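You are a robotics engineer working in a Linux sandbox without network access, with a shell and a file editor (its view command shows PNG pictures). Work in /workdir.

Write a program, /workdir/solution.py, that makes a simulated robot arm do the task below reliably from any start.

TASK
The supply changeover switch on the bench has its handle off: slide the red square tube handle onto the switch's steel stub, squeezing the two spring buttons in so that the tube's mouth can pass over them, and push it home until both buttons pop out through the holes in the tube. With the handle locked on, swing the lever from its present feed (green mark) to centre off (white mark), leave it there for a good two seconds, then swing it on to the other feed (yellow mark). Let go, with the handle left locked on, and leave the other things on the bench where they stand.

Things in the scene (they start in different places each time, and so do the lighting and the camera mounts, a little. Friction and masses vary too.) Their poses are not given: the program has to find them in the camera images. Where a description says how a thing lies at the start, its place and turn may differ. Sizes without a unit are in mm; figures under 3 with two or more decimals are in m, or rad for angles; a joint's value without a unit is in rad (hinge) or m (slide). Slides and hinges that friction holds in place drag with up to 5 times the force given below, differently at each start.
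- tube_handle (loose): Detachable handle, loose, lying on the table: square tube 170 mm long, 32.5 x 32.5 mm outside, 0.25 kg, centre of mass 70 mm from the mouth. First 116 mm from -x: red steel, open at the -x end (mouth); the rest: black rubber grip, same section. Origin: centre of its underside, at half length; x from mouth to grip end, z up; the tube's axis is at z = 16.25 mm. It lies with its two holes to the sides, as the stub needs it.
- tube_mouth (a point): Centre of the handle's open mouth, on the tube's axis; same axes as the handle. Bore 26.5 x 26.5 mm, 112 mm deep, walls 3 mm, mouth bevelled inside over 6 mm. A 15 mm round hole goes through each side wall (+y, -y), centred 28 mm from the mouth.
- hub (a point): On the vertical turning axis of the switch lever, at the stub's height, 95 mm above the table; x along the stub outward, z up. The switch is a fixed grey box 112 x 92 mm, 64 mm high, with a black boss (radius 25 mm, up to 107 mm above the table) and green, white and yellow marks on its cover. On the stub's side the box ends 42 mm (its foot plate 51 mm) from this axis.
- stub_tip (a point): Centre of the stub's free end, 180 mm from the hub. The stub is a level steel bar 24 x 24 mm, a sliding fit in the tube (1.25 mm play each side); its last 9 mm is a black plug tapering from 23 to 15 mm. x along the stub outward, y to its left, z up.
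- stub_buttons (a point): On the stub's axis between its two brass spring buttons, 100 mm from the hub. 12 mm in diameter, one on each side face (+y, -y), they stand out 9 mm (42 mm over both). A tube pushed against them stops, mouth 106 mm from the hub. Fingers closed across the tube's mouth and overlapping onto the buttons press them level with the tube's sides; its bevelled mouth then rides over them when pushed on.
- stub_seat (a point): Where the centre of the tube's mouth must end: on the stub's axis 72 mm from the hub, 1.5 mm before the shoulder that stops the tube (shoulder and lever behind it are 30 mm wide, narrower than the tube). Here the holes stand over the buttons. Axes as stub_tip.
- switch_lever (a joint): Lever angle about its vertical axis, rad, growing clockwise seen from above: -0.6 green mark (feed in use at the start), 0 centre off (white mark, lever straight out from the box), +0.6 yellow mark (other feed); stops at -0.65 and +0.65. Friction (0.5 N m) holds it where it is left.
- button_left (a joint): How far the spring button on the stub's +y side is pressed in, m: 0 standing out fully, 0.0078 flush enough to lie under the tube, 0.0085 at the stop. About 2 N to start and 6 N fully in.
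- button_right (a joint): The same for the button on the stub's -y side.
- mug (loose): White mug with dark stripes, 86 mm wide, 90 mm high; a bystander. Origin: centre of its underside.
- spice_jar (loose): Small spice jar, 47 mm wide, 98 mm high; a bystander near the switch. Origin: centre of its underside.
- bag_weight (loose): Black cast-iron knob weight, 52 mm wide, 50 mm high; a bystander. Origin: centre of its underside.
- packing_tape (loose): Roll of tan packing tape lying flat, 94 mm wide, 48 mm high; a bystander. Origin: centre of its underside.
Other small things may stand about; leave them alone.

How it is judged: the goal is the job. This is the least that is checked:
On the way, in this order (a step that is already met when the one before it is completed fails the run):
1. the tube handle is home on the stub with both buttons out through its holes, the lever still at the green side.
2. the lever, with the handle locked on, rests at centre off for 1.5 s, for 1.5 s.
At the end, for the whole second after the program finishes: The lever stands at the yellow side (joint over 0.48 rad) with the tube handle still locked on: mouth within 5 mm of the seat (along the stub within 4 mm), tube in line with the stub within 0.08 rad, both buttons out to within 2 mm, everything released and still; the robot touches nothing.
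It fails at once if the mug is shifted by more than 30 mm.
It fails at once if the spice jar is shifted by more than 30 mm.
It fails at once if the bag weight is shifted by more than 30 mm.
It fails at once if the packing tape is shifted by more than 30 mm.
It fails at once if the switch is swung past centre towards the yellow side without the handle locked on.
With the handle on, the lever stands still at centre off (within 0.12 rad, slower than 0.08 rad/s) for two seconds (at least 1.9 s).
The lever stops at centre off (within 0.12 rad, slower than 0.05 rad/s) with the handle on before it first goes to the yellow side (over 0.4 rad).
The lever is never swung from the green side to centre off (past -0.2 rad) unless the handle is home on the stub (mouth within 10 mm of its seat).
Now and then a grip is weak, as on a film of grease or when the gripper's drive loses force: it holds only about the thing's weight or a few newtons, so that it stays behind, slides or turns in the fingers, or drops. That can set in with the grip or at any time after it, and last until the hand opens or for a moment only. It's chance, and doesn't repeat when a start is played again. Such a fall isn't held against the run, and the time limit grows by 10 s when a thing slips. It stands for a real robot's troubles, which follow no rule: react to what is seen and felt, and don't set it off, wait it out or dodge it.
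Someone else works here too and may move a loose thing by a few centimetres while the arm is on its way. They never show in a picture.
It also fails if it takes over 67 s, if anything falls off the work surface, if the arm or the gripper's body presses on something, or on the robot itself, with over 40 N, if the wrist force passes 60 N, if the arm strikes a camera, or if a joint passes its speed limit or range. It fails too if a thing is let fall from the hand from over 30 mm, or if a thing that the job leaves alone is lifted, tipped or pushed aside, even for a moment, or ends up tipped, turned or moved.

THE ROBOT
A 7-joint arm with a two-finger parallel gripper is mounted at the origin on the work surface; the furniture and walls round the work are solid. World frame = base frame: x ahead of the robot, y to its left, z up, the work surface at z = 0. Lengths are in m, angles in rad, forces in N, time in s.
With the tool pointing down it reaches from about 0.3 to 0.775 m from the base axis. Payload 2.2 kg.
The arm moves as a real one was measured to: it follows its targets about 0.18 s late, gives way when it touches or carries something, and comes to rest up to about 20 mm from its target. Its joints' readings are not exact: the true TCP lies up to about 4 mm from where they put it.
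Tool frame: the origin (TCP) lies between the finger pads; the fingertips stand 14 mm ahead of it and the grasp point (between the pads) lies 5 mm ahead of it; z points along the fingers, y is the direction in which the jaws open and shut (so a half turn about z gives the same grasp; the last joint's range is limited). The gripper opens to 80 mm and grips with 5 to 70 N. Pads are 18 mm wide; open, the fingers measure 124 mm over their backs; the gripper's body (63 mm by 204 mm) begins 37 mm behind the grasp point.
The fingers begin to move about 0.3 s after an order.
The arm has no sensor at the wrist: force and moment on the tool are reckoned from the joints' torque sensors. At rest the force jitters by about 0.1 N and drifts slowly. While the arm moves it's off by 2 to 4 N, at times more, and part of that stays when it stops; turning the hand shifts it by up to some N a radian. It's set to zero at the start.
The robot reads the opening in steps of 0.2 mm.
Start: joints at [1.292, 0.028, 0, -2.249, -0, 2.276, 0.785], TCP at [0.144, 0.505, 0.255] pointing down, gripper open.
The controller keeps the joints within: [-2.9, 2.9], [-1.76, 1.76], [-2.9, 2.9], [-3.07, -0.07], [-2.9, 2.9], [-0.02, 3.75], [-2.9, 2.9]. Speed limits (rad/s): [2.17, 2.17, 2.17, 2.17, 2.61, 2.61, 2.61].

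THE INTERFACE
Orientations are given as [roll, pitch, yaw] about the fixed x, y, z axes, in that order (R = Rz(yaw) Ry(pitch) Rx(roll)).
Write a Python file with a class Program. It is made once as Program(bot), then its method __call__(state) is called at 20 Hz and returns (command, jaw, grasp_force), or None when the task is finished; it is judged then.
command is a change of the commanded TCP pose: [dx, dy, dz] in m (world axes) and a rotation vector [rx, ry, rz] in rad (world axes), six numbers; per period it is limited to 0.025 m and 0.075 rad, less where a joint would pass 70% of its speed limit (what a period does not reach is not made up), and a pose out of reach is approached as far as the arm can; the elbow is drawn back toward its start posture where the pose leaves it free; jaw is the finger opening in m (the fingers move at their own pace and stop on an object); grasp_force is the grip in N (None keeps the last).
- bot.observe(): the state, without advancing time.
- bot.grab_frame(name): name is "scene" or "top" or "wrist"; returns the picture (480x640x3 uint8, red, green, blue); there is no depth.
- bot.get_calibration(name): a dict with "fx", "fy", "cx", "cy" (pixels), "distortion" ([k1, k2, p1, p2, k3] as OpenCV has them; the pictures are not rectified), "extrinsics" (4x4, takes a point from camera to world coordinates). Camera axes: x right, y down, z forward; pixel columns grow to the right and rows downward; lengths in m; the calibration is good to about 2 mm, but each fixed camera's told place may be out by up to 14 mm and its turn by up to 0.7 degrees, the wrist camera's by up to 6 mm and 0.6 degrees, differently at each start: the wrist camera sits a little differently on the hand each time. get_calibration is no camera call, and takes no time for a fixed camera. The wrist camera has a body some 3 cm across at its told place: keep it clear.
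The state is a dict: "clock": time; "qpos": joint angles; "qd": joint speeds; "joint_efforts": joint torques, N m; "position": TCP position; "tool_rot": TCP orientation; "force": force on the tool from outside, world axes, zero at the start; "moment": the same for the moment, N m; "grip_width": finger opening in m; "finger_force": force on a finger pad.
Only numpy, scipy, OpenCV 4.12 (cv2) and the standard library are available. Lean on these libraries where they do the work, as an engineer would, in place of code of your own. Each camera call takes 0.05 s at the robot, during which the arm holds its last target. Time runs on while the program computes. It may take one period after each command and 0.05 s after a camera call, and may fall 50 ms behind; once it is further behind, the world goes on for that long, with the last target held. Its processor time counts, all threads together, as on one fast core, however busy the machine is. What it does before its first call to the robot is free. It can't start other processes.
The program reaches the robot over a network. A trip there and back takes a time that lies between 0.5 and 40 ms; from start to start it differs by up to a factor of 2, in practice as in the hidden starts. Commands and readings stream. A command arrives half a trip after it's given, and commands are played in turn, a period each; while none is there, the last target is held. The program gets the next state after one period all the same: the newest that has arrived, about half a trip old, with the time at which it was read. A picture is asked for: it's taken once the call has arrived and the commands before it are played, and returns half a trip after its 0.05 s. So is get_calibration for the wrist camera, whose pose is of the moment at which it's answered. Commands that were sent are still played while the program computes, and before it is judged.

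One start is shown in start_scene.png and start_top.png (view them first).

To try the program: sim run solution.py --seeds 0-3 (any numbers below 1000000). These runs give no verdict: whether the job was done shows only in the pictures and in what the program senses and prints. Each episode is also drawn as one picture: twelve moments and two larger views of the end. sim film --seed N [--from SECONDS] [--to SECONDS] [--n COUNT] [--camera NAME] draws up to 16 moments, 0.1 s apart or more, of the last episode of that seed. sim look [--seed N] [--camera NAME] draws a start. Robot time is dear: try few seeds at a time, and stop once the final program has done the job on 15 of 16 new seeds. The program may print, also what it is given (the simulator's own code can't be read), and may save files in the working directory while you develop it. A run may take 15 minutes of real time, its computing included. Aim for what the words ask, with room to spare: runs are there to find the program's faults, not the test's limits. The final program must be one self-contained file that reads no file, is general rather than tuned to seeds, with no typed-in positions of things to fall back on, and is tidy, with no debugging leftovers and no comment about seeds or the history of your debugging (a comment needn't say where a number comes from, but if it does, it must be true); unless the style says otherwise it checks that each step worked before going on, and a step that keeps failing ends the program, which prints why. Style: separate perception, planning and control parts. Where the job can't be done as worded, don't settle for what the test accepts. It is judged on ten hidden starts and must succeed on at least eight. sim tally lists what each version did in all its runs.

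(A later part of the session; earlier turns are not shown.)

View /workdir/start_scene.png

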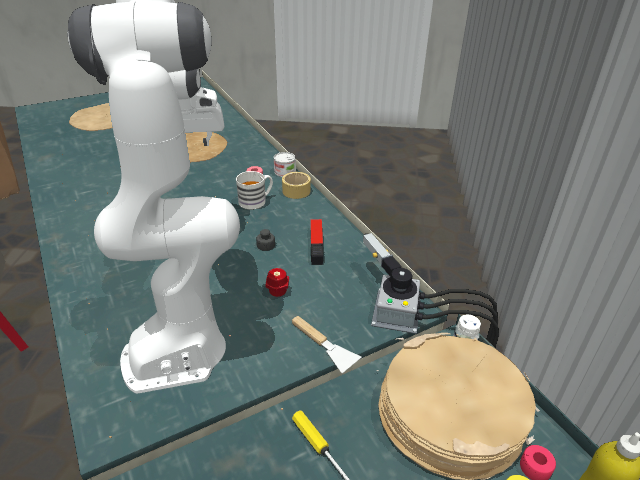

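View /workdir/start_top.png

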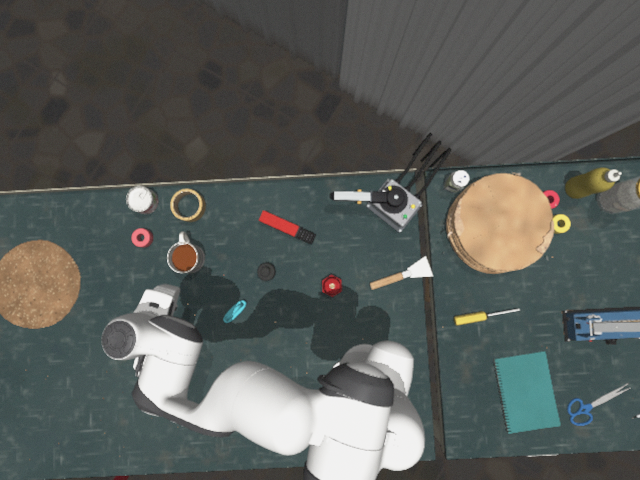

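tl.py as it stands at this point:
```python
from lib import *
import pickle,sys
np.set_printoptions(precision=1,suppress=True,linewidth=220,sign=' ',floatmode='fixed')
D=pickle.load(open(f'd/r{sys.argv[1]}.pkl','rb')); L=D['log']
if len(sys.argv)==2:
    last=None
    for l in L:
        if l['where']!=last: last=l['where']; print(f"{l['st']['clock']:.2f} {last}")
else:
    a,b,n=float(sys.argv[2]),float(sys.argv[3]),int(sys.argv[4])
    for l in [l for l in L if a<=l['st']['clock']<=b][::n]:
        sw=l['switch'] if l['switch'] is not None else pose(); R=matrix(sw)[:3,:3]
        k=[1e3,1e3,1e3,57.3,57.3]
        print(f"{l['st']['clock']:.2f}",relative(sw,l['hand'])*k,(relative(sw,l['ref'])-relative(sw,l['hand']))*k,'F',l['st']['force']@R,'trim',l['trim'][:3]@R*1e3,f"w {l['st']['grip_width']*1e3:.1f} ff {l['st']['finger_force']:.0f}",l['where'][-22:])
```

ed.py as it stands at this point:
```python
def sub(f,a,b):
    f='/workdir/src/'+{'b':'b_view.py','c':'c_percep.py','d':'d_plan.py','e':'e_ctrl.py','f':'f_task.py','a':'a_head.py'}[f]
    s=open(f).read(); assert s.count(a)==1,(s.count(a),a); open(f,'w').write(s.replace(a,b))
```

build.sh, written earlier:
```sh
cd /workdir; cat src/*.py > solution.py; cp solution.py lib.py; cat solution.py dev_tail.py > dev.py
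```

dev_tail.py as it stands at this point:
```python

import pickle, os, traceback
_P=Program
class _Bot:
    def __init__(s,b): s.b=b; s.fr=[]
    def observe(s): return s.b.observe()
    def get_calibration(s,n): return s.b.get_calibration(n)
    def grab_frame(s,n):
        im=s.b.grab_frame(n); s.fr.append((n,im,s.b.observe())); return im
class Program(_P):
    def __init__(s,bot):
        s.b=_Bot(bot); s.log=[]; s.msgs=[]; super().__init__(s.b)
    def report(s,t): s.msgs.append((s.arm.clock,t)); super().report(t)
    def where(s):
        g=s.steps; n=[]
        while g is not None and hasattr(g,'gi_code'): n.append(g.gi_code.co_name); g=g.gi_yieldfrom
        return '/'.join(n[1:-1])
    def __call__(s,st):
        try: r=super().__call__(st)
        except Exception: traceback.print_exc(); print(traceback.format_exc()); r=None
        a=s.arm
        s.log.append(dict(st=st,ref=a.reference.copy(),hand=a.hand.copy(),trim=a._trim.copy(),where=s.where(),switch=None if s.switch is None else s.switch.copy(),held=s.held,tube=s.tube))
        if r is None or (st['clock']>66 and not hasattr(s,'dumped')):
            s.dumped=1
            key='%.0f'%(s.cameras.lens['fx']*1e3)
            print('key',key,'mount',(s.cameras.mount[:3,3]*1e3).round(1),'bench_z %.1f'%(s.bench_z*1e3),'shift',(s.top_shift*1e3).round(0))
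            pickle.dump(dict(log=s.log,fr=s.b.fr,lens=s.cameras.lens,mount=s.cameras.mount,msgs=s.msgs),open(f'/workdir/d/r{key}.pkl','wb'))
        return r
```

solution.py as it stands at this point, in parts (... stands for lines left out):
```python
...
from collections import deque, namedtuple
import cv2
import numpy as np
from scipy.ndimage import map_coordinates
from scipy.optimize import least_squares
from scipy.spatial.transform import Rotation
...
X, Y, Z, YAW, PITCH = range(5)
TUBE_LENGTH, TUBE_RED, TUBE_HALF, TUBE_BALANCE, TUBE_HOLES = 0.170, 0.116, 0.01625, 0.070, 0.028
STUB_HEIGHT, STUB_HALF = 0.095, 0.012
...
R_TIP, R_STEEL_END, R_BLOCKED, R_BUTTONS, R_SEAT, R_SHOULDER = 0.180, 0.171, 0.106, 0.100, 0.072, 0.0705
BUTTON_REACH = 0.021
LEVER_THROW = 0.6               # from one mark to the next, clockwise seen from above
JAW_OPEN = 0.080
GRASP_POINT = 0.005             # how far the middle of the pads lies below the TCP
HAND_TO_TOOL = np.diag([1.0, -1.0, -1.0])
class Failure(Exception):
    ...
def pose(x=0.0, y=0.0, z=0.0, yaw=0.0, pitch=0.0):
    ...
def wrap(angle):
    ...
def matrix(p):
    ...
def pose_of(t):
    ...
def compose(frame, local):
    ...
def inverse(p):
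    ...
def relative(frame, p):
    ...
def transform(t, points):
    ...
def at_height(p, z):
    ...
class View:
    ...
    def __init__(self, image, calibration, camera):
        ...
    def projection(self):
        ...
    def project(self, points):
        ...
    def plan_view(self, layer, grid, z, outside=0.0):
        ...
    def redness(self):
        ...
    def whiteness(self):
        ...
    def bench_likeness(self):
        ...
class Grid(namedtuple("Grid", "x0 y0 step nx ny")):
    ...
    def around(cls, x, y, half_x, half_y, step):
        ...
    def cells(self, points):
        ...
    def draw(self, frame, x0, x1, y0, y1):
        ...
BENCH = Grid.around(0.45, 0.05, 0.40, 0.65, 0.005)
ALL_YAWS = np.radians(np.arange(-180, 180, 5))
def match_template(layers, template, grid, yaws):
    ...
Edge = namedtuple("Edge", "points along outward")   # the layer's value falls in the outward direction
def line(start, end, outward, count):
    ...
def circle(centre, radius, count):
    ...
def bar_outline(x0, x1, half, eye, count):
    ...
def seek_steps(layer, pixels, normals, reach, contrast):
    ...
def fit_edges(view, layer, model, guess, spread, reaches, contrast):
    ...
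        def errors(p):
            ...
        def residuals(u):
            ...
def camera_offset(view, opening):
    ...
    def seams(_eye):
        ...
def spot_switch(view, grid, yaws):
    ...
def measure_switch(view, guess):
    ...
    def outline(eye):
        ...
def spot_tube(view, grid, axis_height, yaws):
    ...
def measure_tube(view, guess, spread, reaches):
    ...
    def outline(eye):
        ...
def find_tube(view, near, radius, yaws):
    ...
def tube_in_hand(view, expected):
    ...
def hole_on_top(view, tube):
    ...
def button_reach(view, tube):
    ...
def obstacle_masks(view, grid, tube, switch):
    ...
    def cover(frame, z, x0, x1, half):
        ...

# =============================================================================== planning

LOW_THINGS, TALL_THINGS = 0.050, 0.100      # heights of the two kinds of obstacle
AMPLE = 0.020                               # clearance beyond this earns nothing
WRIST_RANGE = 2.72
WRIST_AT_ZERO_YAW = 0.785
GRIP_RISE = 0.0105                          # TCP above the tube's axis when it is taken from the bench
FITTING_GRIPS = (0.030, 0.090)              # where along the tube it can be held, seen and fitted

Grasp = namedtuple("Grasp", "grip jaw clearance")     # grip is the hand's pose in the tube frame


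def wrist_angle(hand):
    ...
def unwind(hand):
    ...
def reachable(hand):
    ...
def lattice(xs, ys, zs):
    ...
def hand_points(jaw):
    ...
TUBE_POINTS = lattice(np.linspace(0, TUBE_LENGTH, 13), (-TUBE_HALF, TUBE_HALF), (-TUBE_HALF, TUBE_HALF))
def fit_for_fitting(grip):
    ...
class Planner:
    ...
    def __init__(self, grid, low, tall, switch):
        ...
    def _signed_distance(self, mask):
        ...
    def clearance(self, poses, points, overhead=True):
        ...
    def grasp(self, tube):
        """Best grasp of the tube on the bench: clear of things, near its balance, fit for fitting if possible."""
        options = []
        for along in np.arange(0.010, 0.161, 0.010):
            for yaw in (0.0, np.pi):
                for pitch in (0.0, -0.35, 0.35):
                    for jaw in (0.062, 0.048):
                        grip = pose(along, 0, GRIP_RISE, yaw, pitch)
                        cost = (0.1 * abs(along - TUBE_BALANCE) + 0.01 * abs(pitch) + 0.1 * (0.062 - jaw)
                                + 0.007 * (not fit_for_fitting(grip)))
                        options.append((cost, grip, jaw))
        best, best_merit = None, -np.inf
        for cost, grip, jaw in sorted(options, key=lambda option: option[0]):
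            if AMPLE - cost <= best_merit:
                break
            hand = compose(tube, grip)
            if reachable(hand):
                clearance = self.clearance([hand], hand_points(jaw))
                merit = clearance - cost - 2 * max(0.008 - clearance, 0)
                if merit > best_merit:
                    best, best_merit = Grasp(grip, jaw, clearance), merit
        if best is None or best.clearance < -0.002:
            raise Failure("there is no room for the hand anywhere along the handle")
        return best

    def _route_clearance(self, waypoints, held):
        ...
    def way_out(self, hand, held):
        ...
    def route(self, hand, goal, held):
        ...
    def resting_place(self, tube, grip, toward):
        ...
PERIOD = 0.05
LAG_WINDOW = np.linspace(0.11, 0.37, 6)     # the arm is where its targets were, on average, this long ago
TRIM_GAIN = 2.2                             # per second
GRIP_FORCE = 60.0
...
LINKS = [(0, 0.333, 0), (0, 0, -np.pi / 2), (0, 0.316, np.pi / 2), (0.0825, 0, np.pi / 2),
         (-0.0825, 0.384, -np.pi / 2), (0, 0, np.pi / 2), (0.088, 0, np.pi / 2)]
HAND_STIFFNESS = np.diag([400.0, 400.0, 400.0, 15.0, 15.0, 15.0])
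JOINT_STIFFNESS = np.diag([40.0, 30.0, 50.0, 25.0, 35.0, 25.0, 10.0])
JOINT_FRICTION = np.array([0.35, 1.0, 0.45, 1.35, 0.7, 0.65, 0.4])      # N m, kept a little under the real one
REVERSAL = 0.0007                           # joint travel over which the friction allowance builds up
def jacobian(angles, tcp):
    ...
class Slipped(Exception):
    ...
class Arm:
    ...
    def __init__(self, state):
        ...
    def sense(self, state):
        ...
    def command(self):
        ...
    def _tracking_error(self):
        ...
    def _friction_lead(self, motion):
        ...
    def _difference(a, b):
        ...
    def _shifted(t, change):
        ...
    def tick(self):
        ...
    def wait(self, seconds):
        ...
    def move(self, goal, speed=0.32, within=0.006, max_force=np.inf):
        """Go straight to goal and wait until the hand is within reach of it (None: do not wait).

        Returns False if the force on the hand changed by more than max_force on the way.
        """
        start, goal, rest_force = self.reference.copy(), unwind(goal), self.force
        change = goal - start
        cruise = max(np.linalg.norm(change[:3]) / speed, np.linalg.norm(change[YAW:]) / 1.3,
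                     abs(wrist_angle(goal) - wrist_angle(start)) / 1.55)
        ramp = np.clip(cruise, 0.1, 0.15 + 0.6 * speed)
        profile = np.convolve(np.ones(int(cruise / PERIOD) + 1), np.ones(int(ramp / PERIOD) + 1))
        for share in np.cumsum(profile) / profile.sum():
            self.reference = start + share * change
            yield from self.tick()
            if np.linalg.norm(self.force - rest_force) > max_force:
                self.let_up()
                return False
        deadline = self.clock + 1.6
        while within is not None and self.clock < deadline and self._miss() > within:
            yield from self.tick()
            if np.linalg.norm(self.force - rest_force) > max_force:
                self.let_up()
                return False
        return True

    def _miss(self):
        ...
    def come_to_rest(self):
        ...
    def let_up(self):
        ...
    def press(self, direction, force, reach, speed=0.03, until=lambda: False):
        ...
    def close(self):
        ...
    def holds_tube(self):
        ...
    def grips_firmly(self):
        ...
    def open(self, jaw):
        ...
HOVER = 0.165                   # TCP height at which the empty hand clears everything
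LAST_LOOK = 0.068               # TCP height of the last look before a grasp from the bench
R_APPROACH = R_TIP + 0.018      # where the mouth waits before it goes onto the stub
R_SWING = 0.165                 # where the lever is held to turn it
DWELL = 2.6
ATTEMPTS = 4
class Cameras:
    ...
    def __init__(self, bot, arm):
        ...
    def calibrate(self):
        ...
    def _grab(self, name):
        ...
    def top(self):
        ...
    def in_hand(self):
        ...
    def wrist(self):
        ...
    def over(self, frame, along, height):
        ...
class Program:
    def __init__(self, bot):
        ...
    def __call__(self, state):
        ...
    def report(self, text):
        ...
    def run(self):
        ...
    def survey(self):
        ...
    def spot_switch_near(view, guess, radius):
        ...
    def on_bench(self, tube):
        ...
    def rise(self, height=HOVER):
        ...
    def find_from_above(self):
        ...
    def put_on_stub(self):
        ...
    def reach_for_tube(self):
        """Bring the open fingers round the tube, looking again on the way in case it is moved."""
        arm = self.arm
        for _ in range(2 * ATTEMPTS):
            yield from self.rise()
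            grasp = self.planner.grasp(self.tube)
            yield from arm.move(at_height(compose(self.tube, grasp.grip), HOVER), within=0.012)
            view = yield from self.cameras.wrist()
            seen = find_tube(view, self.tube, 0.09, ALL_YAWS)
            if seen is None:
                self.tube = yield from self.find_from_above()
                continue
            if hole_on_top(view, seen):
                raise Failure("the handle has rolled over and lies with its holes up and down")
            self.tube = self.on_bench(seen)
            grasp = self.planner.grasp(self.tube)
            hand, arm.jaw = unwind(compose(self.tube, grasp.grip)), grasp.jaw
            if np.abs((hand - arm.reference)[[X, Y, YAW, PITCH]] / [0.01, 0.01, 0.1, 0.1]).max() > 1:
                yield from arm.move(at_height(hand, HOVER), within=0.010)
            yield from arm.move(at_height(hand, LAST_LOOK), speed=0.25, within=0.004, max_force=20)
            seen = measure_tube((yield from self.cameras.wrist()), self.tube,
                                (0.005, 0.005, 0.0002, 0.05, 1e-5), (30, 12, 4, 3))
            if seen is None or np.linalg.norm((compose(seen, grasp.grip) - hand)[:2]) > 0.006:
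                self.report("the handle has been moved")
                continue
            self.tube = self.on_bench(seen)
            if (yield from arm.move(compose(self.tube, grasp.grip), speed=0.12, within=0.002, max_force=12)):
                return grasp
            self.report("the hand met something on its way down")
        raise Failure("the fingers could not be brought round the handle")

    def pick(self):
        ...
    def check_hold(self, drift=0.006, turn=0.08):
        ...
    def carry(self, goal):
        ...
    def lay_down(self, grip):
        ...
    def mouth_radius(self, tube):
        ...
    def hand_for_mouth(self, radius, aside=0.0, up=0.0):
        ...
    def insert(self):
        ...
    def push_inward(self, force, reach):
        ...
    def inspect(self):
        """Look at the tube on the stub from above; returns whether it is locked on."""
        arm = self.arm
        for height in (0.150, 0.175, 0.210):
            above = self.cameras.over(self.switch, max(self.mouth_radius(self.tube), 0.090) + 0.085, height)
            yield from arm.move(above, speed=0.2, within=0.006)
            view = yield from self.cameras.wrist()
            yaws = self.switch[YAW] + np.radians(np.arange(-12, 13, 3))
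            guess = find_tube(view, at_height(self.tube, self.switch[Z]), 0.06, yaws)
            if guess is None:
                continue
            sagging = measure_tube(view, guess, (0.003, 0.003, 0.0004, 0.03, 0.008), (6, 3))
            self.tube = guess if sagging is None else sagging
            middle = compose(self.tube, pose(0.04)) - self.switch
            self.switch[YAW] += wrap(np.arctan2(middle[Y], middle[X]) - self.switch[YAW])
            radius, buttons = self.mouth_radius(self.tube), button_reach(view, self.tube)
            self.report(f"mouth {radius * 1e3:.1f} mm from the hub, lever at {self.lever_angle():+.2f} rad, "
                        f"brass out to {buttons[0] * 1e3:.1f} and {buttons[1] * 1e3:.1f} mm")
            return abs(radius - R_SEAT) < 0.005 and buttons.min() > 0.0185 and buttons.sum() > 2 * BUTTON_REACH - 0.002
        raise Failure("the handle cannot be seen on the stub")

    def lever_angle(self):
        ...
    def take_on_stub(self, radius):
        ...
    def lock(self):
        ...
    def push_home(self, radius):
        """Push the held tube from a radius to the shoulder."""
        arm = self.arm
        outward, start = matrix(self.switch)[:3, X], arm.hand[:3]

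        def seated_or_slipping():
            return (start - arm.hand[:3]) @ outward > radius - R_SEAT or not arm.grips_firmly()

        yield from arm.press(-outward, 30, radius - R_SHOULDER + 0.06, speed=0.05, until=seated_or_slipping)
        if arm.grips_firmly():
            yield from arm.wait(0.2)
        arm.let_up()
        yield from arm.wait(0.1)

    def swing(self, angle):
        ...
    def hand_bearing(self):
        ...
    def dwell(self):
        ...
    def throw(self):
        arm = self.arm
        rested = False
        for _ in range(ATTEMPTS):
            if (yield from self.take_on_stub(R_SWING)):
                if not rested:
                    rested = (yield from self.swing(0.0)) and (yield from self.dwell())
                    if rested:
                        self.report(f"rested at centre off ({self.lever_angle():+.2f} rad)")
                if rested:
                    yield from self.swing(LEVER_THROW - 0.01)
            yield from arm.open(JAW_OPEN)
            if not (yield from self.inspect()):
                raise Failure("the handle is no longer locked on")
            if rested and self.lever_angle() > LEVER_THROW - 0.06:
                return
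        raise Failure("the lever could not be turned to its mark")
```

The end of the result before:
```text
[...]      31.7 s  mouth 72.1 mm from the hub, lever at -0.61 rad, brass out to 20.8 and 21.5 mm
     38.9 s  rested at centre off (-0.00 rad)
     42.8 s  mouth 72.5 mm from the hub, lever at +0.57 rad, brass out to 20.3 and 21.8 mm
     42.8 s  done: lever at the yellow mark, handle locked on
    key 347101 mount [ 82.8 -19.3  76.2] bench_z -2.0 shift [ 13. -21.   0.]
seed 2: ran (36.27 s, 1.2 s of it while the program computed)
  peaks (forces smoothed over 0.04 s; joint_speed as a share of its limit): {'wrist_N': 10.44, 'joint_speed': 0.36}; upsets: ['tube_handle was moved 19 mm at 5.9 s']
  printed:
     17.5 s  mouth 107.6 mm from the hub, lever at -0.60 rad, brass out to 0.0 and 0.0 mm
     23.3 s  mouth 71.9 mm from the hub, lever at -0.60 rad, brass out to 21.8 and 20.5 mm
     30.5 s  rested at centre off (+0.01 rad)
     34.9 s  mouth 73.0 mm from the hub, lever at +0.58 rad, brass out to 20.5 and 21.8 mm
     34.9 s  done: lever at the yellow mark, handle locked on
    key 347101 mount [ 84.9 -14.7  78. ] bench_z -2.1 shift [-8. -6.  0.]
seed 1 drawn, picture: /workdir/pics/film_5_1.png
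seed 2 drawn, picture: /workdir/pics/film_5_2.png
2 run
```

```bash
cd /workdir; sed -i "s|key='%.0f'%(s.cameras.lens\['fx'\]\*1e3)|key='%.0f'%(s.cameras.mount[0,3]*1e7%1e5)|" dev_tail.py; python3 tl.py 347101 | paste - - ; python3 tl.py 347101 5 24 4 | cut -c1-170
```

View /workdir/pics/film_5_1.png

```text
0.02 survey/move	2.83 survey/wrist/come_to_rest
3.33 survey/move	4.07 survey/wrist/come_to_rest
4.67 put_on_stub/pick/reach_for_tube/move	5.77 put_on_stub/pick/reach_for_tube/wrist/come_to_rest
6.12 put_on_stub/pick/reach_for_tube/move	7.24 put_on_stub/pick/reach_for_tube/wrist/come_to_rest
7.89 put_on_stub/pick/reach_for_tube/move	8.77 put_on_stub/pick/close/wait
9.62 put_on_stub/pick/move	10.17 put_on_stub/lay_down/carry/move
11.82 put_on_stub/lay_down/move	12.47 put_on_stub/lay_down/open
13.07 put_on_stub/pick/reach_for_tube/rise/move	13.87 put_on_stub/pick/reach_for_tube/move
14.42 put_on_stub/pick/reach_for_tube/wrist/come_to_rest	14.97 put_on_stub/pick/reach_for_tube/move
16.01 put_on_stub/pick/reach_for_tube/wrist/come_to_rest	16.71 put_on_stub/pick/reach_for_tube/move
17.59 put_on_stub/pick/close/wait	18.44 put_on_stub/pick/move
18.99 put_on_stub/insert/carry/move	20.62 put_on_stub/insert/move
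22.91 put_on_stub/insert/push_inward/press	23.61 put_on_stub/insert/push_inward/wait
23.76 put_on_stub/insert/open	24.43 lock/inspect/move
25.38 lock/inspect/wrist/come_to_rest	25.68 lock/take_on_stub/move
27.18 lock/take_on_stub/close/wait	28.23 lock/push_home/press
29.23 lock/push_home/wait	29.57 lock/open
30.18 lock/inspect/move	30.88 lock/inspect/wrist/come_to_rest
31.57 throw/take_on_stub/move	33.26 throw/take_on_stub/close/wait
34.21 throw/swing	35.96 throw/swing/wait
36.26 throw/dwell/wait	38.86 throw/swing
40.56 throw/swing/wait	40.86 throw/open
41.46 throw/inspect/move	42.36 throw/inspect/wrist/come_to_rest
42.71 	
5.02 [77.0 19.9 93.6 -0.5 -0.4] [24.6 12.3 -5.5  6.0 -3.5] F [-0.1 -0.7  0.0] trim [ 0.7 -0.8  3.6] w 79.9 ff 0 ck/reach_for_tube/move
5.22 [92.8 28.5 91.0  3.3 -3.3] [56.1 27.6 -9.9 13.8 -7.7] F [ 1.1 -1.9  1.3] trim [ 0.7 -1.0  2.9] w 79.9 ff 0 ck/reach_for_tube/move
5.42 [133.7  50.9  85.0  13.0  -9.7] [ 59.0  27.4 -10.4  14.8  -7.7] F [-0.2 -2.8  0.8] trim [ 0.8 -1.6  2.1] w 79.9 ff 0 ck/reach_for_tube/move
5.62 [179.0  75.5  77.8  24.0 -15.4] [31.3 11.6 -5.7  8.0 -4.6] F [ 1.4 -0.1 -1.0] trim [ 1.5 -3.2  1.5] w 79.9 ff 0 ck/reach_for_tube/move
5.82 [207.1  84.3  72.4  30.7 -18.6] [ 3.2  2.9 -0.4  1.4 -1.5] F [ 1.4 -2.8 -0.5] trim [ 1.6 -3.6  1.2] w 79.9 ff 0 ube/wrist/come_to_rest
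6.02 [211.9  86.2  68.5  32.3 -19.1] [-1.7  1.0  3.6 -0.2 -1.0] F [ 1.9 -1.0 -0.4] trim [ 1.0 -3.0  2.4] w 79.9 ff 0 ube/wrist/come_to_rest
6.49 [208.3  83.9  71.9  32.2 -19.7] [  1.5   3.8 -12.0  -0.0  -0.4] F [ 3.3  0.6 -1.9] trim [ 1.2 -2.0  2.9] w 79.9 ff 0 ck/reach_for_tube/move
6.69 [210.2  87.2  67.9  32.4 -20.1] [ -2.0   2.1 -50.5   0.1   0.0] F [ 3.4 -1.0  1.2] trim [ 1.6 -1.3  2.5] w 79.9 ff 0 ck/reach_for_tube/move
6.89 [210.7  93.0  40.1  32.7 -20.5] [ -4.0  -2.1 -59.0  -0.0   0.5] F [ 4.1 -1.9  0.7] trim [ 0.9 -2.6  2.5] w 67.6 ff 0 ck/reach_for_tube/move
7.09 [206.5  94.4  -4.6  32.9 -19.8] [  0.0  -3.3 -20.4  -0.2  -0.2] F [ 2.6 -2.5 -1.0] trim [ 0.9 -4.8  2.4] w 62.0 ff 0 ck/reach_for_tube/move
7.29 [205.0  90.2 -28.6  32.4 -19.5] [ 1.5  0.9  3.7  0.3 -0.5] F [ 2.1 -1.2 -0.9] trim [ 1.6 -5.2  2.6] w 62.0 ff 0 ube/wrist/come_to_rest
7.49 [206.7  86.5 -29.2  32.5 -19.8] [-0.2  4.6  4.2  0.2 -0.3] F [ 1.9 -0.0 -1.0] trim [ 1.8 -3.6  4.7] w 62.0 ff 0 ube/wrist/come_to_rest
7.69 [207.7  88.5 -24.9  32.7 -19.9] [-1.2  2.6 -0.1  0.0 -0.1] F [ 2.3 -2.0 -1.8] trim [ 1.4 -2.1  5.4] w 62.0 ff 0 ube/wrist/come_to_rest
7.89 [207.0  91.2 -21.8  32.8 -20.1] [-0.4 -0.1 -4.3 -0.0  0.1] F [ 2.5 -3.0 -1.2] trim [ 0.9 -1.7  4.4] w 62.0 ff 0 ck/reach_for_tube/move
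8.17 [206.3  90.9 -22.3  32.6 -20.3] [  1.4   0.2 -19.0   0.2   0.3] F [ 2.7 -3.3  0.2] trim [ 1.0 -1.6  3.1] w 62.0 ff 0 ck/reach_for_tube/move
8.37 [207.5  91.9 -30.5  32.9 -20.3] [  1.5  -0.8 -31.2  -0.1   0.2] F [ 1.5 -2.1  2.3] trim [ 0.8 -1.8  2.8] w 62.0 ff 0 ck/reach_for_tube/move
8.57 [208.0  92.8 -51.1  33.1 -20.0] [  1.4  -1.6 -17.2  -0.2  -0.0] F [ 2.5 -1.6  0.9] trim [ 0.7 -2.4  2.7] w 62.0 ff 0 ck/reach_for_tube/move
8.77 [208.4  92.4 -68.2  32.8 -19.9] [ 1.0 -1.3 -0.1  0.0 -0.2] F [ 3.6 -1.6 -0.2] trim [ 1.0 -2.9  2.7] w 62.0 ff 0 n_stub/pick/close/wait
8.97 [210.0  90.4 -70.7  32.7 -20.1] [-0.5  0.7  2.5  0.1  0.0] F [ 2.8 -0.3  0.1] trim [ 1.0 -2.9  2.7] w 62.0 ff 0 n_stub/pick/close/wait
9.17 [211.0  89.8 -70.0  32.7 -20.2] [-1.6  1.3  1.7  0.2  0.2] F [ 2.1 -0.9 -0.4] trim [ 1.0 -2.9  2.7] w 58.6 ff 0 n_stub/pick/close/wait
9.37 [211.8  89.5 -69.5  32.6 -20.4] [-2.3  1.6  1.2  0.3  0.3] F [ 2.4 -0.8 -0.5] trim [ 1.0 -2.9  2.7] w 39.7 ff 0 n_stub/pick/close/wait
9.57 [212.2  89.4 -69.3  32.5 -20.6] [-2.7  1.7  1.0  0.4  0.5] F [ 2.0 -0.8 -0.8] trim [ 1.0 -2.9  2.7] w 32.0 ff 60 n_stub/pick/close/wait
9.77 [212.2  89.1 -69.2  32.5 -20.6] [-2.8  2.0 11.0  0.4  0.6] F [ 2.1 -0.9 -1.0] trim [-0.3 -2.1  3.2] w 32.0 ff 60 put_on_stub/pick/move
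9.97 [210.5  91.0 -66.7  33.2 -20.0] [-1.1  0.1 14.5 -0.3 -0.1] F [ 2.6 -1.0 -5.8] trim [-1.0 -1.6  3.5] w 32.0 ff 60 put_on_stub/pick/move
10.17 [209.6  91.5 -57.2  33.4 -19.8] [ 2.3  1.8  5.0 -0.5 -0.3] F [ 2.9 -2.4 -4.1] trim [-1.3 -1.8  3.9] w 32.0 ff 60 ub/lay_down/carry/move
10.37 [207.4  93.5 -53.7  33.2 -19.7] [16.9 11.0  1.5 -0.3 -0.3] F [ 1.9 -4.1 -4.6] trim [-0.6 -2.4  4.7] w 32.0 ff 60 ub/lay_down/carry/move
10.57 [218.0 103.6 -52.9  32.9 -20.0] [ 6.3  0.9  3.8 -0.1 -0.0] F [ 3.5 -2.5 -4.4] trim [ 0.5 -3.5  5.2] w 32.0 ff 60 ub/lay_down/carry/move
10.77 [222.4 104.9 -51.3  32.8 -20.2] [ 1.9 -0.4  8.4  0.0  0.2] F [ 2.1 -3.3 -5.4] trim [ 1.4 -4.0  5.2] w 32.0 ff 60 ub/lay_down/carry/move
10.97 [224.2 102.5 -46.8  32.7 -20.0] [22.0  0.9  3.8  2.1 -0.0] F [ 2.8 -2.9 -4.9] trim [ 1.7 -3.5  5.4] w 32.0 ff 60 ub/lay_down/carry/move
11.17 [234.7 101.1 -44.1  33.9 -20.3] [64.3 -0.3  1.1  5.3  0.3] F [ 0.4 -3.7 -4.8] trim [ 1.7 -2.4  6.4] w 32.0 ff 60 ub/lay_down/carry/move
11.37 [277.0 100.8 -39.1  37.7 -20.5] [52.9 -1.5 -3.9  4.2  0.4] F [ 2.3 -4.5 -4.0] trim [ 1.8 -1.4  5.5] w 32.0 ff 60 ub/lay_down/carry/move
11.57 [324.5 103.9 -39.0  41.1 -20.5] [ 7.5 -4.7 -4.0  0.9  0.4] F [ 4.7 -3.6 -4.1] trim [ 1.7 -2.4  3.4] w 32.0 ff 60 ub/lay_down/carry/move
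11.77 [336.5 103.6 -46.0  42.1 -20.1] [-4.5 -4.4 -6.3  0.0  0.1] F [ 3.9 -2.6 -4.9] trim [ 0.8 -4.6  3.3] w 32.0 ff 60 ub/lay_down/carry/move
11.97 [332.3  99.6 -54.4  41.4 -20.0] [-0.3 -0.4 -4.5  0.7 -0.1] F [ 3.1 -2.8 -4.3] trim [-0.1 -5.5  3.8] w 32.0 ff 60 _on_stub/lay_down/move
12.17 [329.6  96.2 -60.5  41.2 -19.9] [ 2.4  3.0 -7.1  0.9 -0.1] F [ 2.8 -3.3 -3.7] trim [ 0.6 -4.5  4.4] w 32.0 ff 60 _on_stub/lay_down/move
12.37 [330.2  97.8 -68.6  41.5 -20.0] [ 1.9  1.5  0.3  0.6 -0.0] F [ 2.4 -2.9 -2.9] trim [ 1.6 -3.5  4.8] w 32.0 ff 60 _on_stub/lay_down/move
12.57 [331.8  97.8 -69.1  42.3 -19.9] [ 0.2  1.4  0.8 -0.2 -0.2] F [ 2.6 -2.6 -1.8] trim [ 1.8 -3.4  4.9] w 32.0 ff 60 _on_stub/lay_down/open
12.77 [332.8  98.3 -68.7  43.2 -19.7] [-0.8  0.9  0.5 -1.1 -0.4] F [ 3.0 -1.9 -2.1] trim [ 1.8 -3.4  4.9] w 32.0 ff 60 _on_stub/lay_down/open
12.97 [334.3  97.4 -67.5  43.5 -19.7] [-2.3  1.8 -0.7 -1.4 -0.3] F [ 3.3 -1.9 -0.3] trim [ 1.8 -3.4  4.9] w 44.5 ff 0 _on_stub/lay_down/open
13.17 [334.9  96.4 -66.7  43.7 -19.8] [-2.9  2.8 11.8 -1.6 -0.3] F [ 2.7 -1.6 -0.3] trim [ 0.8 -2.5  4.4] w 60.8 ff 0 ach_for_tube/rise/move
13.37 [334.5  96.4 -62.2  42.8 -19.7] [-2.4  2.8 56.3 -0.7 -0.3] F [ 3.5 -2.8 -1.9] trim [-0.3 -1.3  4.3] w 62.0 ff 0 ach_for_tube/rise/move
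13.57 [338.2  97.4 -30.0  42.3 -20.1] [-6.2  1.9 79.7 -0.2  0.1] F [ 4.1 -3.2 -3.9] trim [-2.2 -0.3  4.3] w 62.0 ff 0 ach_for_tube/rise/move
13.77 [340.8  96.5  33.2  42.2 -20.6] [-8.7  2.7 38.8 -0.1  0.5] F [ 5.8 -4.0 -4.4] trim [-5.9  0.7  4.3] w 62.0 ff 0 ach_for_tube/rise/move
13.97 [334.1  98.9  77.4  42.1 -20.4] [-5.8 -3.0 -5.4 -0.0  3.7] F [ 5.8 -1.5 -2.1] trim [-8.2  1.4  4.2] w 62.0 ff 0 ck/reach_for_tube/move
14.17 [322.0  99.2  79.1  42.0 -17.5] [ -6.0 -14.5  -7.1   0.1  12.0] F [ 6.0 -1.9 -0.2] trim [-7.2  0.1  1.8] w 62.0 ff 0 ck/reach_for_tube/move
14.37 [307.7  90.2  72.8  42.0  -7.8] [  2.1 -11.1  -0.8   0.1   7.8] F [ 5.6  0.1 -0.7] trim [-4.3 -2.7  0.7] w 62.0 ff 0 ck/reach_for_tube/move
14.57 [307.3  83.0  70.9  42.1  -1.3] [ 2.5 -3.9  1.1  0.0  1.3] F [ 5.5  0.5 -0.7] trim [-2.0 -4.8  0.8] w 62.0 ff 0 ube/wrist/come_to_rest
14.77 [309.6  78.1  68.5  42.0  -0.4] [ 0.1  1.0  3.5  0.1  0.4] F [ 5.3  0.1 -0.4] trim [-1.6 -5.0  2.1] w 62.0 ff 0 ube/wrist/come_to_rest
14.97 [309.6  75.3  70.6  42.0  -0.1] [ 0.1  3.7 -0.6  0.1  0.1] F [ 5.9  0.3 -0.7] trim [-1.6 -3.6  3.2] w 62.0 ff 0 ck/reach_for_tube/move
15.41 [ 308.6   77.8   70.4   42.1    0.0] [  0.7  -0.1 -28.7   0.1  -0.0] F [ 5.9 -1.3 -0.3] trim [-1.3 -3.0  3.2] w 62.0 ff 0 ck/reach_for_tube/move
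15.61 [ 307.2   77.9   57.1   42.1    0.0] [  1.4  -2.4 -61.9   0.2  -0.0] F [ 4.5 -0.8  1.2] trim [-0.4 -2.6  3.0] w 62.0 ff 0 ck/reach_for_tube/move
15.81 [ 305.2   77.8   15.3   42.3    0.1] [  3.1  -3.3 -40.3   0.2  -0.1] F [ 5.3 -0.9 -0.3] trim [ 0.9 -2.8  3.0] w 62.0 ff 0 ck/reach_for_tube/move
16.01 [305.9  76.7 -23.3  42.2   0.0] [ 2.4 -2.2 -1.7  0.2 -0.0] F [ 3.7  0.1  0.5] trim [ 2.4 -3.9  3.1] w 62.0 ff 0 ube/wrist/come_to_rest
16.21 [310.7  73.2 -30.5  42.2   0.0] [-2.5  1.3  5.5  0.2 -0.0] F [ 2.7  0.2  1.3] trim [ 2.1 -3.9  4.7] w 62.0 ff 0 ube/wrist/come_to_rest
16.41 [312.0  72.0 -26.6  42.3  -0.1] [-3.7  2.5  1.6  0.1  0.1] F [ 3.3 -0.1 -0.2] trim [ 0.5 -2.8  6.2] w 62.0 ff 0 ube/wrist/come_to_rest
16.61 [310.0  73.3 -22.6  42.4  -0.0] [-1.7  1.2 -2.4  0.1  0.0] F [ 4.6 -0.3 -0.1] trim [-0.6 -2.0  5.7] w 62.0 ff 0 ube/wrist/come_to_rest
16.89 [307.9  74.0 -21.8  42.4   0.0] [ 0.7  0.8 -9.7  0.1 -0.0] F [ 5.0 -0.2  0.4] trim [-0.8 -1.7  4.3] w 62.0 ff 0 ck/reach_for_tube/move
17.09 [307.1  74.3 -25.1  42.5   0.2] [  2.5   1.6 -26.9   0.1  -0.2] F [ 4.4 -0.3  2.1] trim [-0.4 -1.5  3.5] w 62.0 ff 0 ck/reach_for_tube/move
17.29 [308.3  76.4 -40.8  42.8   0.4] [  2.1   0.3 -26.4  -0.2  -0.4] F [ 4.7 -0.5  2.9] trim [ 0.0 -1.8  3.4] w 62.0 ff 0 ck/reach_for_tube/move
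17.49 [309.1  77.9 -62.5  42.9   0.2] [ 1.4 -1.2 -5.7 -0.3 -0.2] F [ 5.1 -1.9  1.1] trim [ 0.4 -2.4  3.3] w 62.0 ff 0 ck/reach_for_tube/move
17.69 [310.3  76.9 -71.4  42.6   0.1] [ 0.2 -0.2  3.1 -0.1 -0.1] F [ 5.3 -1.0  0.3] trim [ 0.5 -2.6  3.4] w 62.0 ff 0 n_stub/pick/close/wait
17.89 [311.9  75.5 -70.4  42.4  -0.0] [-1.4  1.3  2.2  0.1  0.0] F [ 5.9 -0.8  0.6] trim [ 0.5 -2.6  3.4] w 62.0 ff 0 n_stub/pick/close/wait
18.09 [312.1  75.2 -70.2  42.3  -0.0] [-1.6  1.5  2.0  0.2  0.0] F [ 5.6 -0.4  0.5] trim [ 0.5 -2.6  3.4] w 49.5 ff 0 n_stub/pick/close/wait
18.29 [312.2  75.2 -70.2  42.3  -0.1] [-1.7  1.5  2.0  0.3  0.1] F [ 4.8 -0.3  1.0] trim [ 0.5 -2.6  3.4] w 32.2 ff 60 n_stub/pick/close/wait
18.49 [312.2  75.2 -70.2  42.2  -0.1] [-1.7  1.5  5.0  0.3  0.1] F [ 5.5 -0.4 -0.6] trim [ 0.2 -2.2  3.8] w 32.2 ff 60 put_on_stub/pick/move
18.69 [311.6  75.7 -69.7  42.2  -0.1] [-1.1  1.1 16.5  0.3  0.1] F [ 5.6 -1.0 -2.7] trim [-0.5 -1.6  4.6] w 32.2 ff 60 put_on_stub/pick/move
18.89 [310.3  76.5 -62.3  42.5  -0.1] [  0.2   0.2  10.1   0.0   0.1] F [ 4.7 -1.5 -3.8] trim [-0.6 -1.4  4.9] w 32.2 ff 60 put_on_stub/pick/move
19.18 [309.6  77.4 -53.1  42.7  -0.0] [ 0.9 -0.7 23.4 -0.1  0.0] F [ 3.5 -2.6 -3.2] trim [-0.3 -1.5  5.4] w 32.2 ff 60 stub/insert/carry/move
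19.38 [308.9  78.0 -47.0  42.6   0.0] [ 1.6 -1.3 54.7 -0.1 -0.0] F [ 3.9 -3.3 -6.7] trim [ 0.3 -2.1  5.6] w 32.2 ff 60 stub/insert/carry/move
19.57 [312.0  74.1  -8.2  42.4   0.1] [-1.5  2.6 16.0  0.1 -0.1] F [ 4.2 -2.4 -3.7] trim [ 0.3 -1.7  5.6] w 32.2 ff 60 stub/insert/carry/move
19.77 [312.0  74.0  12.5  42.4  -0.1] [-3.1 -2.7 -4.8 -2.9  0.1] F [ 4.3 -0.9 -3.2] trim [-0.9 -0.1  4.8] w 32.2 ff 60 stub/insert/carry/move
19.98 [307.4  75.9   8.1  41.0  -0.0] [ -4.6 -24.8  -0.4 -12.6  -0.1] F [ 4.0 -0.5 -2.6] trim [-0.3 -0.2  3.7] w 32.2 ff 60 stub/insert/carry/move
20.18 [ 303.1   61.5    4.3   32.6    0.1] [ -8.0 -36.1   3.5 -18.3  -0.3] F [ 4.3  0.5 -3.2] trim [ 0.9 -0.6  4.7] w 32.2 ff 60 stub/insert/carry/move
20.38 [ 295.8   34.9    4.4   19.5    0.1] [ -6.7 -29.7   3.4 -16.3  -0.5] F [ 4.6  0.0 -4.7] trim [ 1.9 -0.9  6.3] w 32.2 ff 60 stub/insert/carry/move
20.57 [289.4  10.4   6.1   7.4  -0.0] [ -1.9 -10.7   1.7  -7.2  -0.3] F [ 0.7 -1.5 -2.6] trim [ 2.6 -1.0  7.3] w 32.2 ff 60 stub/insert/carry/move
20.86 [288.8  -0.6   7.2   1.7  -0.3] [-6.3  0.3  0.6 -1.5 -0.0] F [-1.3  0.6 -1.5] trim [ 2.3 -0.8  7.7] w 32.2 ff 60 ut_on_stub/insert/move
21.06 [286.0  -0.2   6.5   1.3  -0.6] [-6.4 -0.0  1.3 -1.1  0.2] F [-0.4 -0.5 -1.2] trim [ 1.8 -0.8  8.1] w 32.2 ff 60 ut_on_stub/insert/move
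21.26 [280.3  -0.2   6.4   0.2  -0.6] [-0.8 -0.1  1.4 -0.1  0.2] F [ 0.4 -1.8 -2.7] trim [ 1.8 -0.9  8.8] w 32.2 ff 60 ut_on_stub/insert/move
21.46 [280.6  -0.5   8.0  -0.4  -0.4] [-7.0  0.2 -0.2  0.6 -0.0] F [ 0.0 -0.9 -2.8] trim [ 1.5 -0.9  9.0] w 32.2 ff 60 ut_on_stub/insert/move
21.66 [276.8  -0.3   8.0  -0.7  -0.6] [-12.8   0.0  -0.2   0.9   0.3] F [ 1.0 -1.2 -2.1] trim [ 1.2 -0.8  8.8] w 32.2 ff 60 ut_on_stub/insert/move
21.86 [267.0  -0.2   7.1  -0.8  -0.7] [-12.5  -0.0   0.7   1.0   0.3] F [ 2.4 -1.0 -1.8] trim [ 1.3 -0.8  9.0] w 32.2 ff 60 ut_on_stub/insert/move
22.06 [258.5   1.8   7.2  -0.4  -0.3] [-9.9 -2.1  0.6  0.5 -0.1] F [ 2.8  0.1 -2.9] trim [ 1.3 -1.3  9.3] w 32.2 ff 60 ut_on_stub/insert/move
22.26 [251.6   2.9   8.4  -0.0  -0.3] [-12.5  -3.2  -0.6   0.2  -0.1] F [ 1.9  0.2 -2.9] trim [ 1.3 -1.3  9.3] w 32.2 ff 60 ut_on_stub/insert/move
22.46 [243.3   2.7   7.9  -0.1  -0.4] [-19.3  -2.9  -0.1   0.3  -0.0] F [ 2.5  1.2 -2.1] trim [ 1.3 -1.3  9.3] w 32.2 ff 60 ut_on_stub/insert/move
22.66 [229.8   2.4   8.0  -0.2  -0.4] [-20.9  -2.6  -0.2   0.3   0.0] F [ 3.6  2.0 -1.6] trim [ 1.3 -1.3  9.3] w 32.2 ff 60 ut_on_stub/insert/move
22.86 [213.9   2.2   8.0  -0.2  -0.4] [-14.4  -2.5  -0.2   0.3   0.0] F [ 3.8  0.3 -1.5] trim [ 1.3 -1.3  9.3] w 32.2 ff 60 ut_on_stub/insert/move
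23.06 [200.7   2.0   8.1  -0.1  -0.5] [-7.1 -2.3 -0.3  0.3  0.1] F [ 4.4  1.5 -1.4] trim [ 1.3 -1.3  9.3] w 32.2 ff 60 sert/push_inward/press
23.26 [197.5   2.1   9.0  -0.0  -0.7] [-10.0  -2.3  -1.2   0.2   0.3] F [ 6.8 -0.0 -2.3] trim [ 1.3 -1.3  9.3] w 32.2 ff 60 sert/push_inward/press
23.46 [197.3   2.2   9.7   0.1  -1.0] [-15.8  -2.5  -1.9   0.0   0.6] F [ 9.4 -0.0 -2.7] trim [ 1.3 -1.3  9.3] w 32.2 ff 60 sert/push_inward/press
23.66 [197.1   2.5  10.3   0.3  -1.3] [-18.6  -2.7  -2.5  -0.1   0.9] F [12.2 -0.1 -3.5] trim [ 1.3 -1.3  9.3] w 32.2 ff 60 nsert/push_inward/wait
23.93 [197.1   2.7  10.4   0.4  -1.5] [ 0.0 -0.0 -0.0 -0.0  0.1] F [13.1 -0.8 -4.1] trim [ 1.3 -1.3  9.3] w 32.2 ff 60 ut_on_stub/insert/open
```

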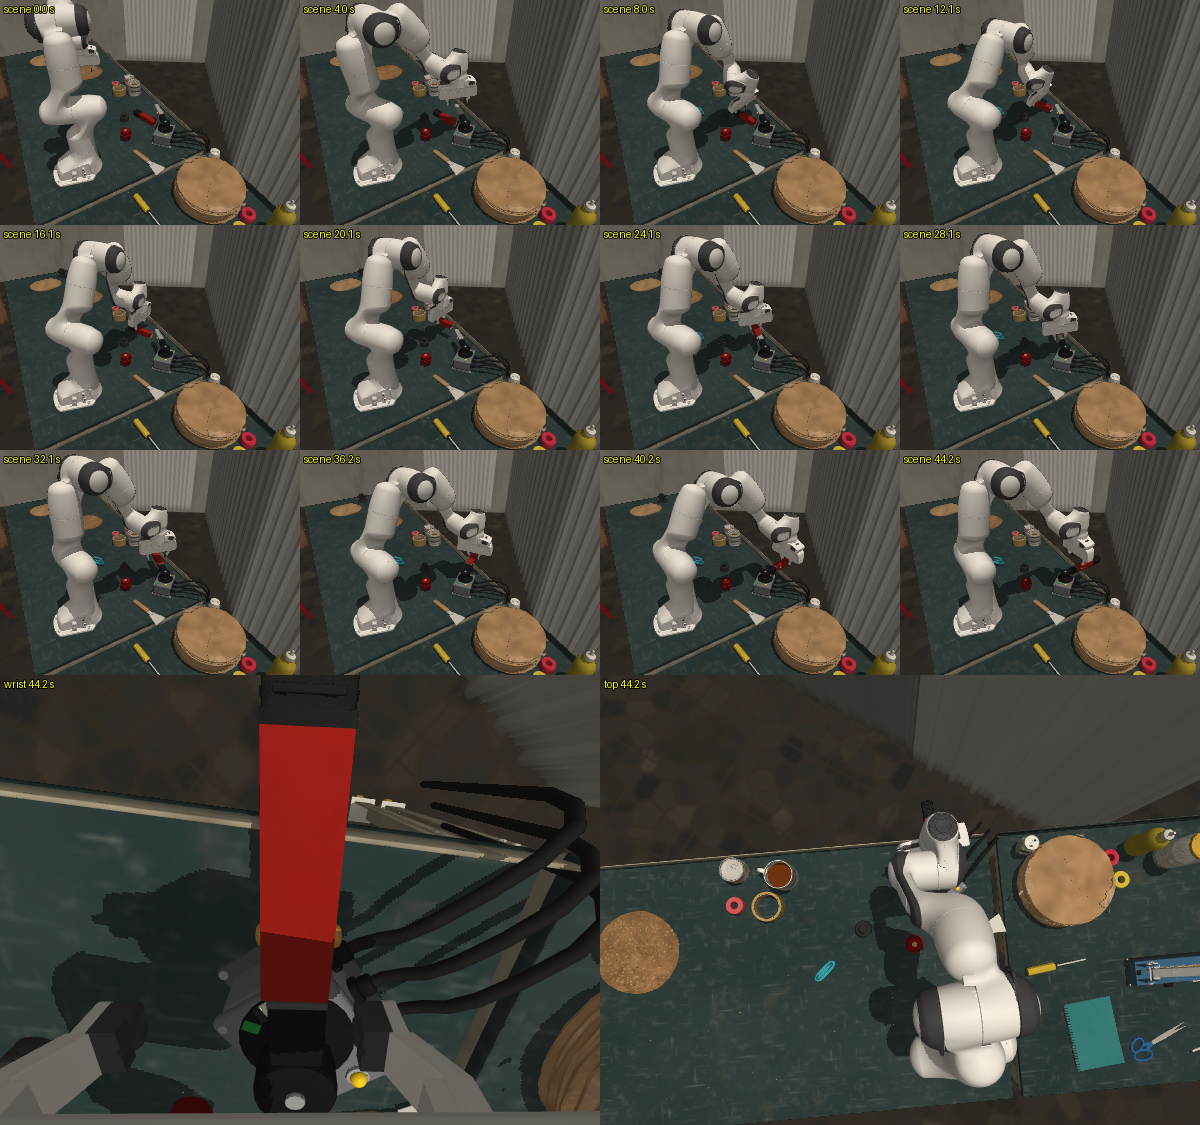

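```bash
cd /workdir; python3 - <<'E'
from ed import sub
sub('e','''        ramp = np.clip(cruise, 0.1, 0.15 + 0.6 * speed)
        profile = np.convolve(np.ones(int(cruise / PERIOD) + 1), np.ones(int(ramp / PERIOD) + 1))
''','''        # A long, tapering stop keeps the arm from overshooting.
        taper = np.linspace(1, 0, int(np.clip(3 * cruise, 0.15, 0.7) / PERIOD) + 1, endpoint=False)
        taper[:2] *= (0.4, 0.8)
        profile = np.convolve(np.ones(int(cruise / PERIOD) + 1), taper)
''')
sub('d','for pitch in (0.0, -0.35, 0.35):','for pitch in (0.0, -0.25, 0.3, -0.5):')
sub('d','GRIP_RISE = 0.0105 ','GRIP_RISE = 0.0115 ')
sub('f','self.swing(LEVER_THROW - 0.01)','self.swing(LEVER_THROW)')
sub('f','compose(self.tube, grasp.grip), speed=0.12, within=0.002','compose(self.tube, grasp.grip), speed=0.09, within=0.002')
sub('f','''        for height in (0.150, 0.175, 0.210):
''','''        seen = False
        for height in (0.150, 0.180):
''')
sub('f','''            return abs(radius - R_SEAT) < 0.005 and buttons.min() > 0.0185 and buttons.sum() > 2 * BUTTON_REACH - 0.002
        raise Failure("the handle cannot be seen on the stub")
''','''            if abs(radius - R_SEAT) > 0.005:
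                return False
            if buttons.min() > 0.0185 and buttons.sum() > 2 * BUTTON_REACH - 0.002:
                return True
        if not seen:
            raise Failure("the handle cannot be seen on the stub")
        return False
''')
sub('f','''            sagging = measure''','''            seen = True
            sagging = measure''')
sub('f','''        outward, start = matrix(self.switch)[:3, X], arm.hand[:3]

        def seated_or_slipping():
            return (start - arm.hand[:3]) @ outward > radius - R_SEAT or not arm.grips_firmly()

        yield from arm.press(-outward, 30, radius - R_SHOULDER + 0.06, speed=0.05, until=seated_or_slipping)
''','''        outward, start = matrix(self.switch)[:3, X], arm.hand[:3]

        def mouth():
            return radius + (arm.hand[:3] - start) @ outward

        if radius < R_SEAT + 0.005:         # home but not locked: draw the holes back across the buttons
            yield from arm.press(outward, 10, 0.03, speed=0.02, until=lambda: mouth() > R_SEAT + 0.002)
            arm.let_up()
        yield from arm.press(-outward, 30, radius - R_SHOULDER + 0.06, speed=0.045,
                             until=lambda: mouth() < R_SEAT or not arm.grips_firmly())
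''')
E
sh build.sh; rm d/r*.pkl; sim run dev.py --seeds 3-6;sim run dev.py --seeds 11
```

```text
seed 3: ran (39.43 s, 1.22 s of it while the program computed)
  peaks (forces smoothed over 0.04 s; joint_speed as a share of its limit): {'wrist_N': 10.7, 'joint_speed': 0.38}; upsets: ['tube_handle was moved 25 mm at 2.1 s']
  printed:
     20.2 s  mouth 106.8 mm from the hub, lever at -0.60 rad, brass out to 0.0 and 0.0 mm
     26.1 s  mouth 72.4 mm from the hub, lever at -0.61 rad, brass out to 20.3 and 22.0 mm
     33.9 s  rested at centre off (-0.00 rad)
     38.0 s  mouth 73.9 mm from the hub, lever at +0.59 rad, brass out to 20.5 and 21.8 mm
     38.0 s  done: lever at the yellow mark, handle locked on
    key 98815 mount [ 79.9 -15.   75. ] bench_z -2.1 shift [1. 9. 0.]
seed 4: ran (38.21 s, 1.19 s of it while the program computed)
  peaks (forces smoothed over 0.04 s; joint_speed as a share of its limit): {'wrist_N': 10.07, 'joint_speed': 0.36}
  printed:
     19.3 s  mouth 107.6 mm from the hub, lever at -0.60 rad, brass out to 0.0 and 0.0 mm
     25.1 s  mouth 72.7 mm from the hub, lever at -0.60 rad, brass out to 21.5 and 21.0 mm
     32.7 s  rested at centre off (-0.00 rad)
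     36.8 s  mouth 73.3 mm from the hub, lever at +0.59 rad, brass out to 20.8 and 21.5 mm
     36.8 s  done: lever at the yellow mark, handle locked on
    key 99811 mount [ 80.  -15.2  82.1] bench_z -2.1 shift [15. -8.  0.]
seed 5: ran (51.02 s, 1.47 s of it while the program computed)
  peaks (forces smoothed over 0.04 s; joint_speed as a share of its limit): {'wrist_N': 10.6, 'joint_speed': 0.44}
  printed:
     14.9 s  the handle did not go onto the stub; taking it afresh
     32.5 s  mouth 106.8 mm from the hub, lever at -0.60 rad, brass out to 0.0 and 0.0 mm
     38.0 s  mouth 72.4 mm from the hub, lever at -0.60 rad, brass out to 21.0 and 21.3 mm
     45.5 s  rested at centre off (-0.00 rad)
     49.6 s  mouth 74.2 mm from the hub, lever at +0.58 rad, brass out to 20.3 and 22.3 mm
     49.6 s  done: lever at the yellow mark, handle locked on
    key 65760 mount [ 76.6 -14.   80.5] bench_z -2.1 shift [ 5. -4.  0.]
seed 6: ran (50.53 s, 1.44 s of it while the program computed)
  peaks (forces smoothed over 0.04 s; joint_speed as a share of its limit): {'wrist_N': 9.91, 'joint_speed': 0.48}
  printed:
     10.9 s  laying the handle down to take a better hold of it
     32.2 s  mouth 107.4 mm from the hub, lever at -0.60 rad, brass out to 0.0 and 0.0 mm
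     37.9 s  mouth 72.5 mm from the hub, lever at -0.61 rad, brass out to 21.0 and 21.5 mm
     45.1 s  rested at centre off (-0.01 rad)
     49.1 s  mouth 72.6 mm from the hub, lever at +0.58 rad, brass out to 20.5 and 21.8 mm
     49.1 s  done: lever at the yellow mark, handle locked on
    key 2290 mount [ 80.2 -13.4  73.1] bench_z -1.9 shift [2. 0. 0.]
seed 3 drawn, picture: /workdir/pics/film_9_3.png
seed 4 drawn, picture: /workdir/pics/film_9_4.png
seed 5 drawn, picture: /workdir/pics/film_9_5.png
seed 6 drawn, picture: /workdir/pics/film_9_6.png
4 run
seed 11: ran (8.1 s, 1.05 s of it while the program computed)
  peaks (forces smoothed over 0.04 s; joint_speed as a share of its limit): {'wrist_N': 1.24, 'joint_speed': 0.43}
  printed:
      6.6 s  giving up: there is no room for the hand anywhere along the handle
    key 53831 mount [ 85.4 -13.9  79.4] bench_z -2.0 shift [20. -3.  0.]
seed 11 drawn, picture: /workdir/pics/film_10_11.png
1 run
```

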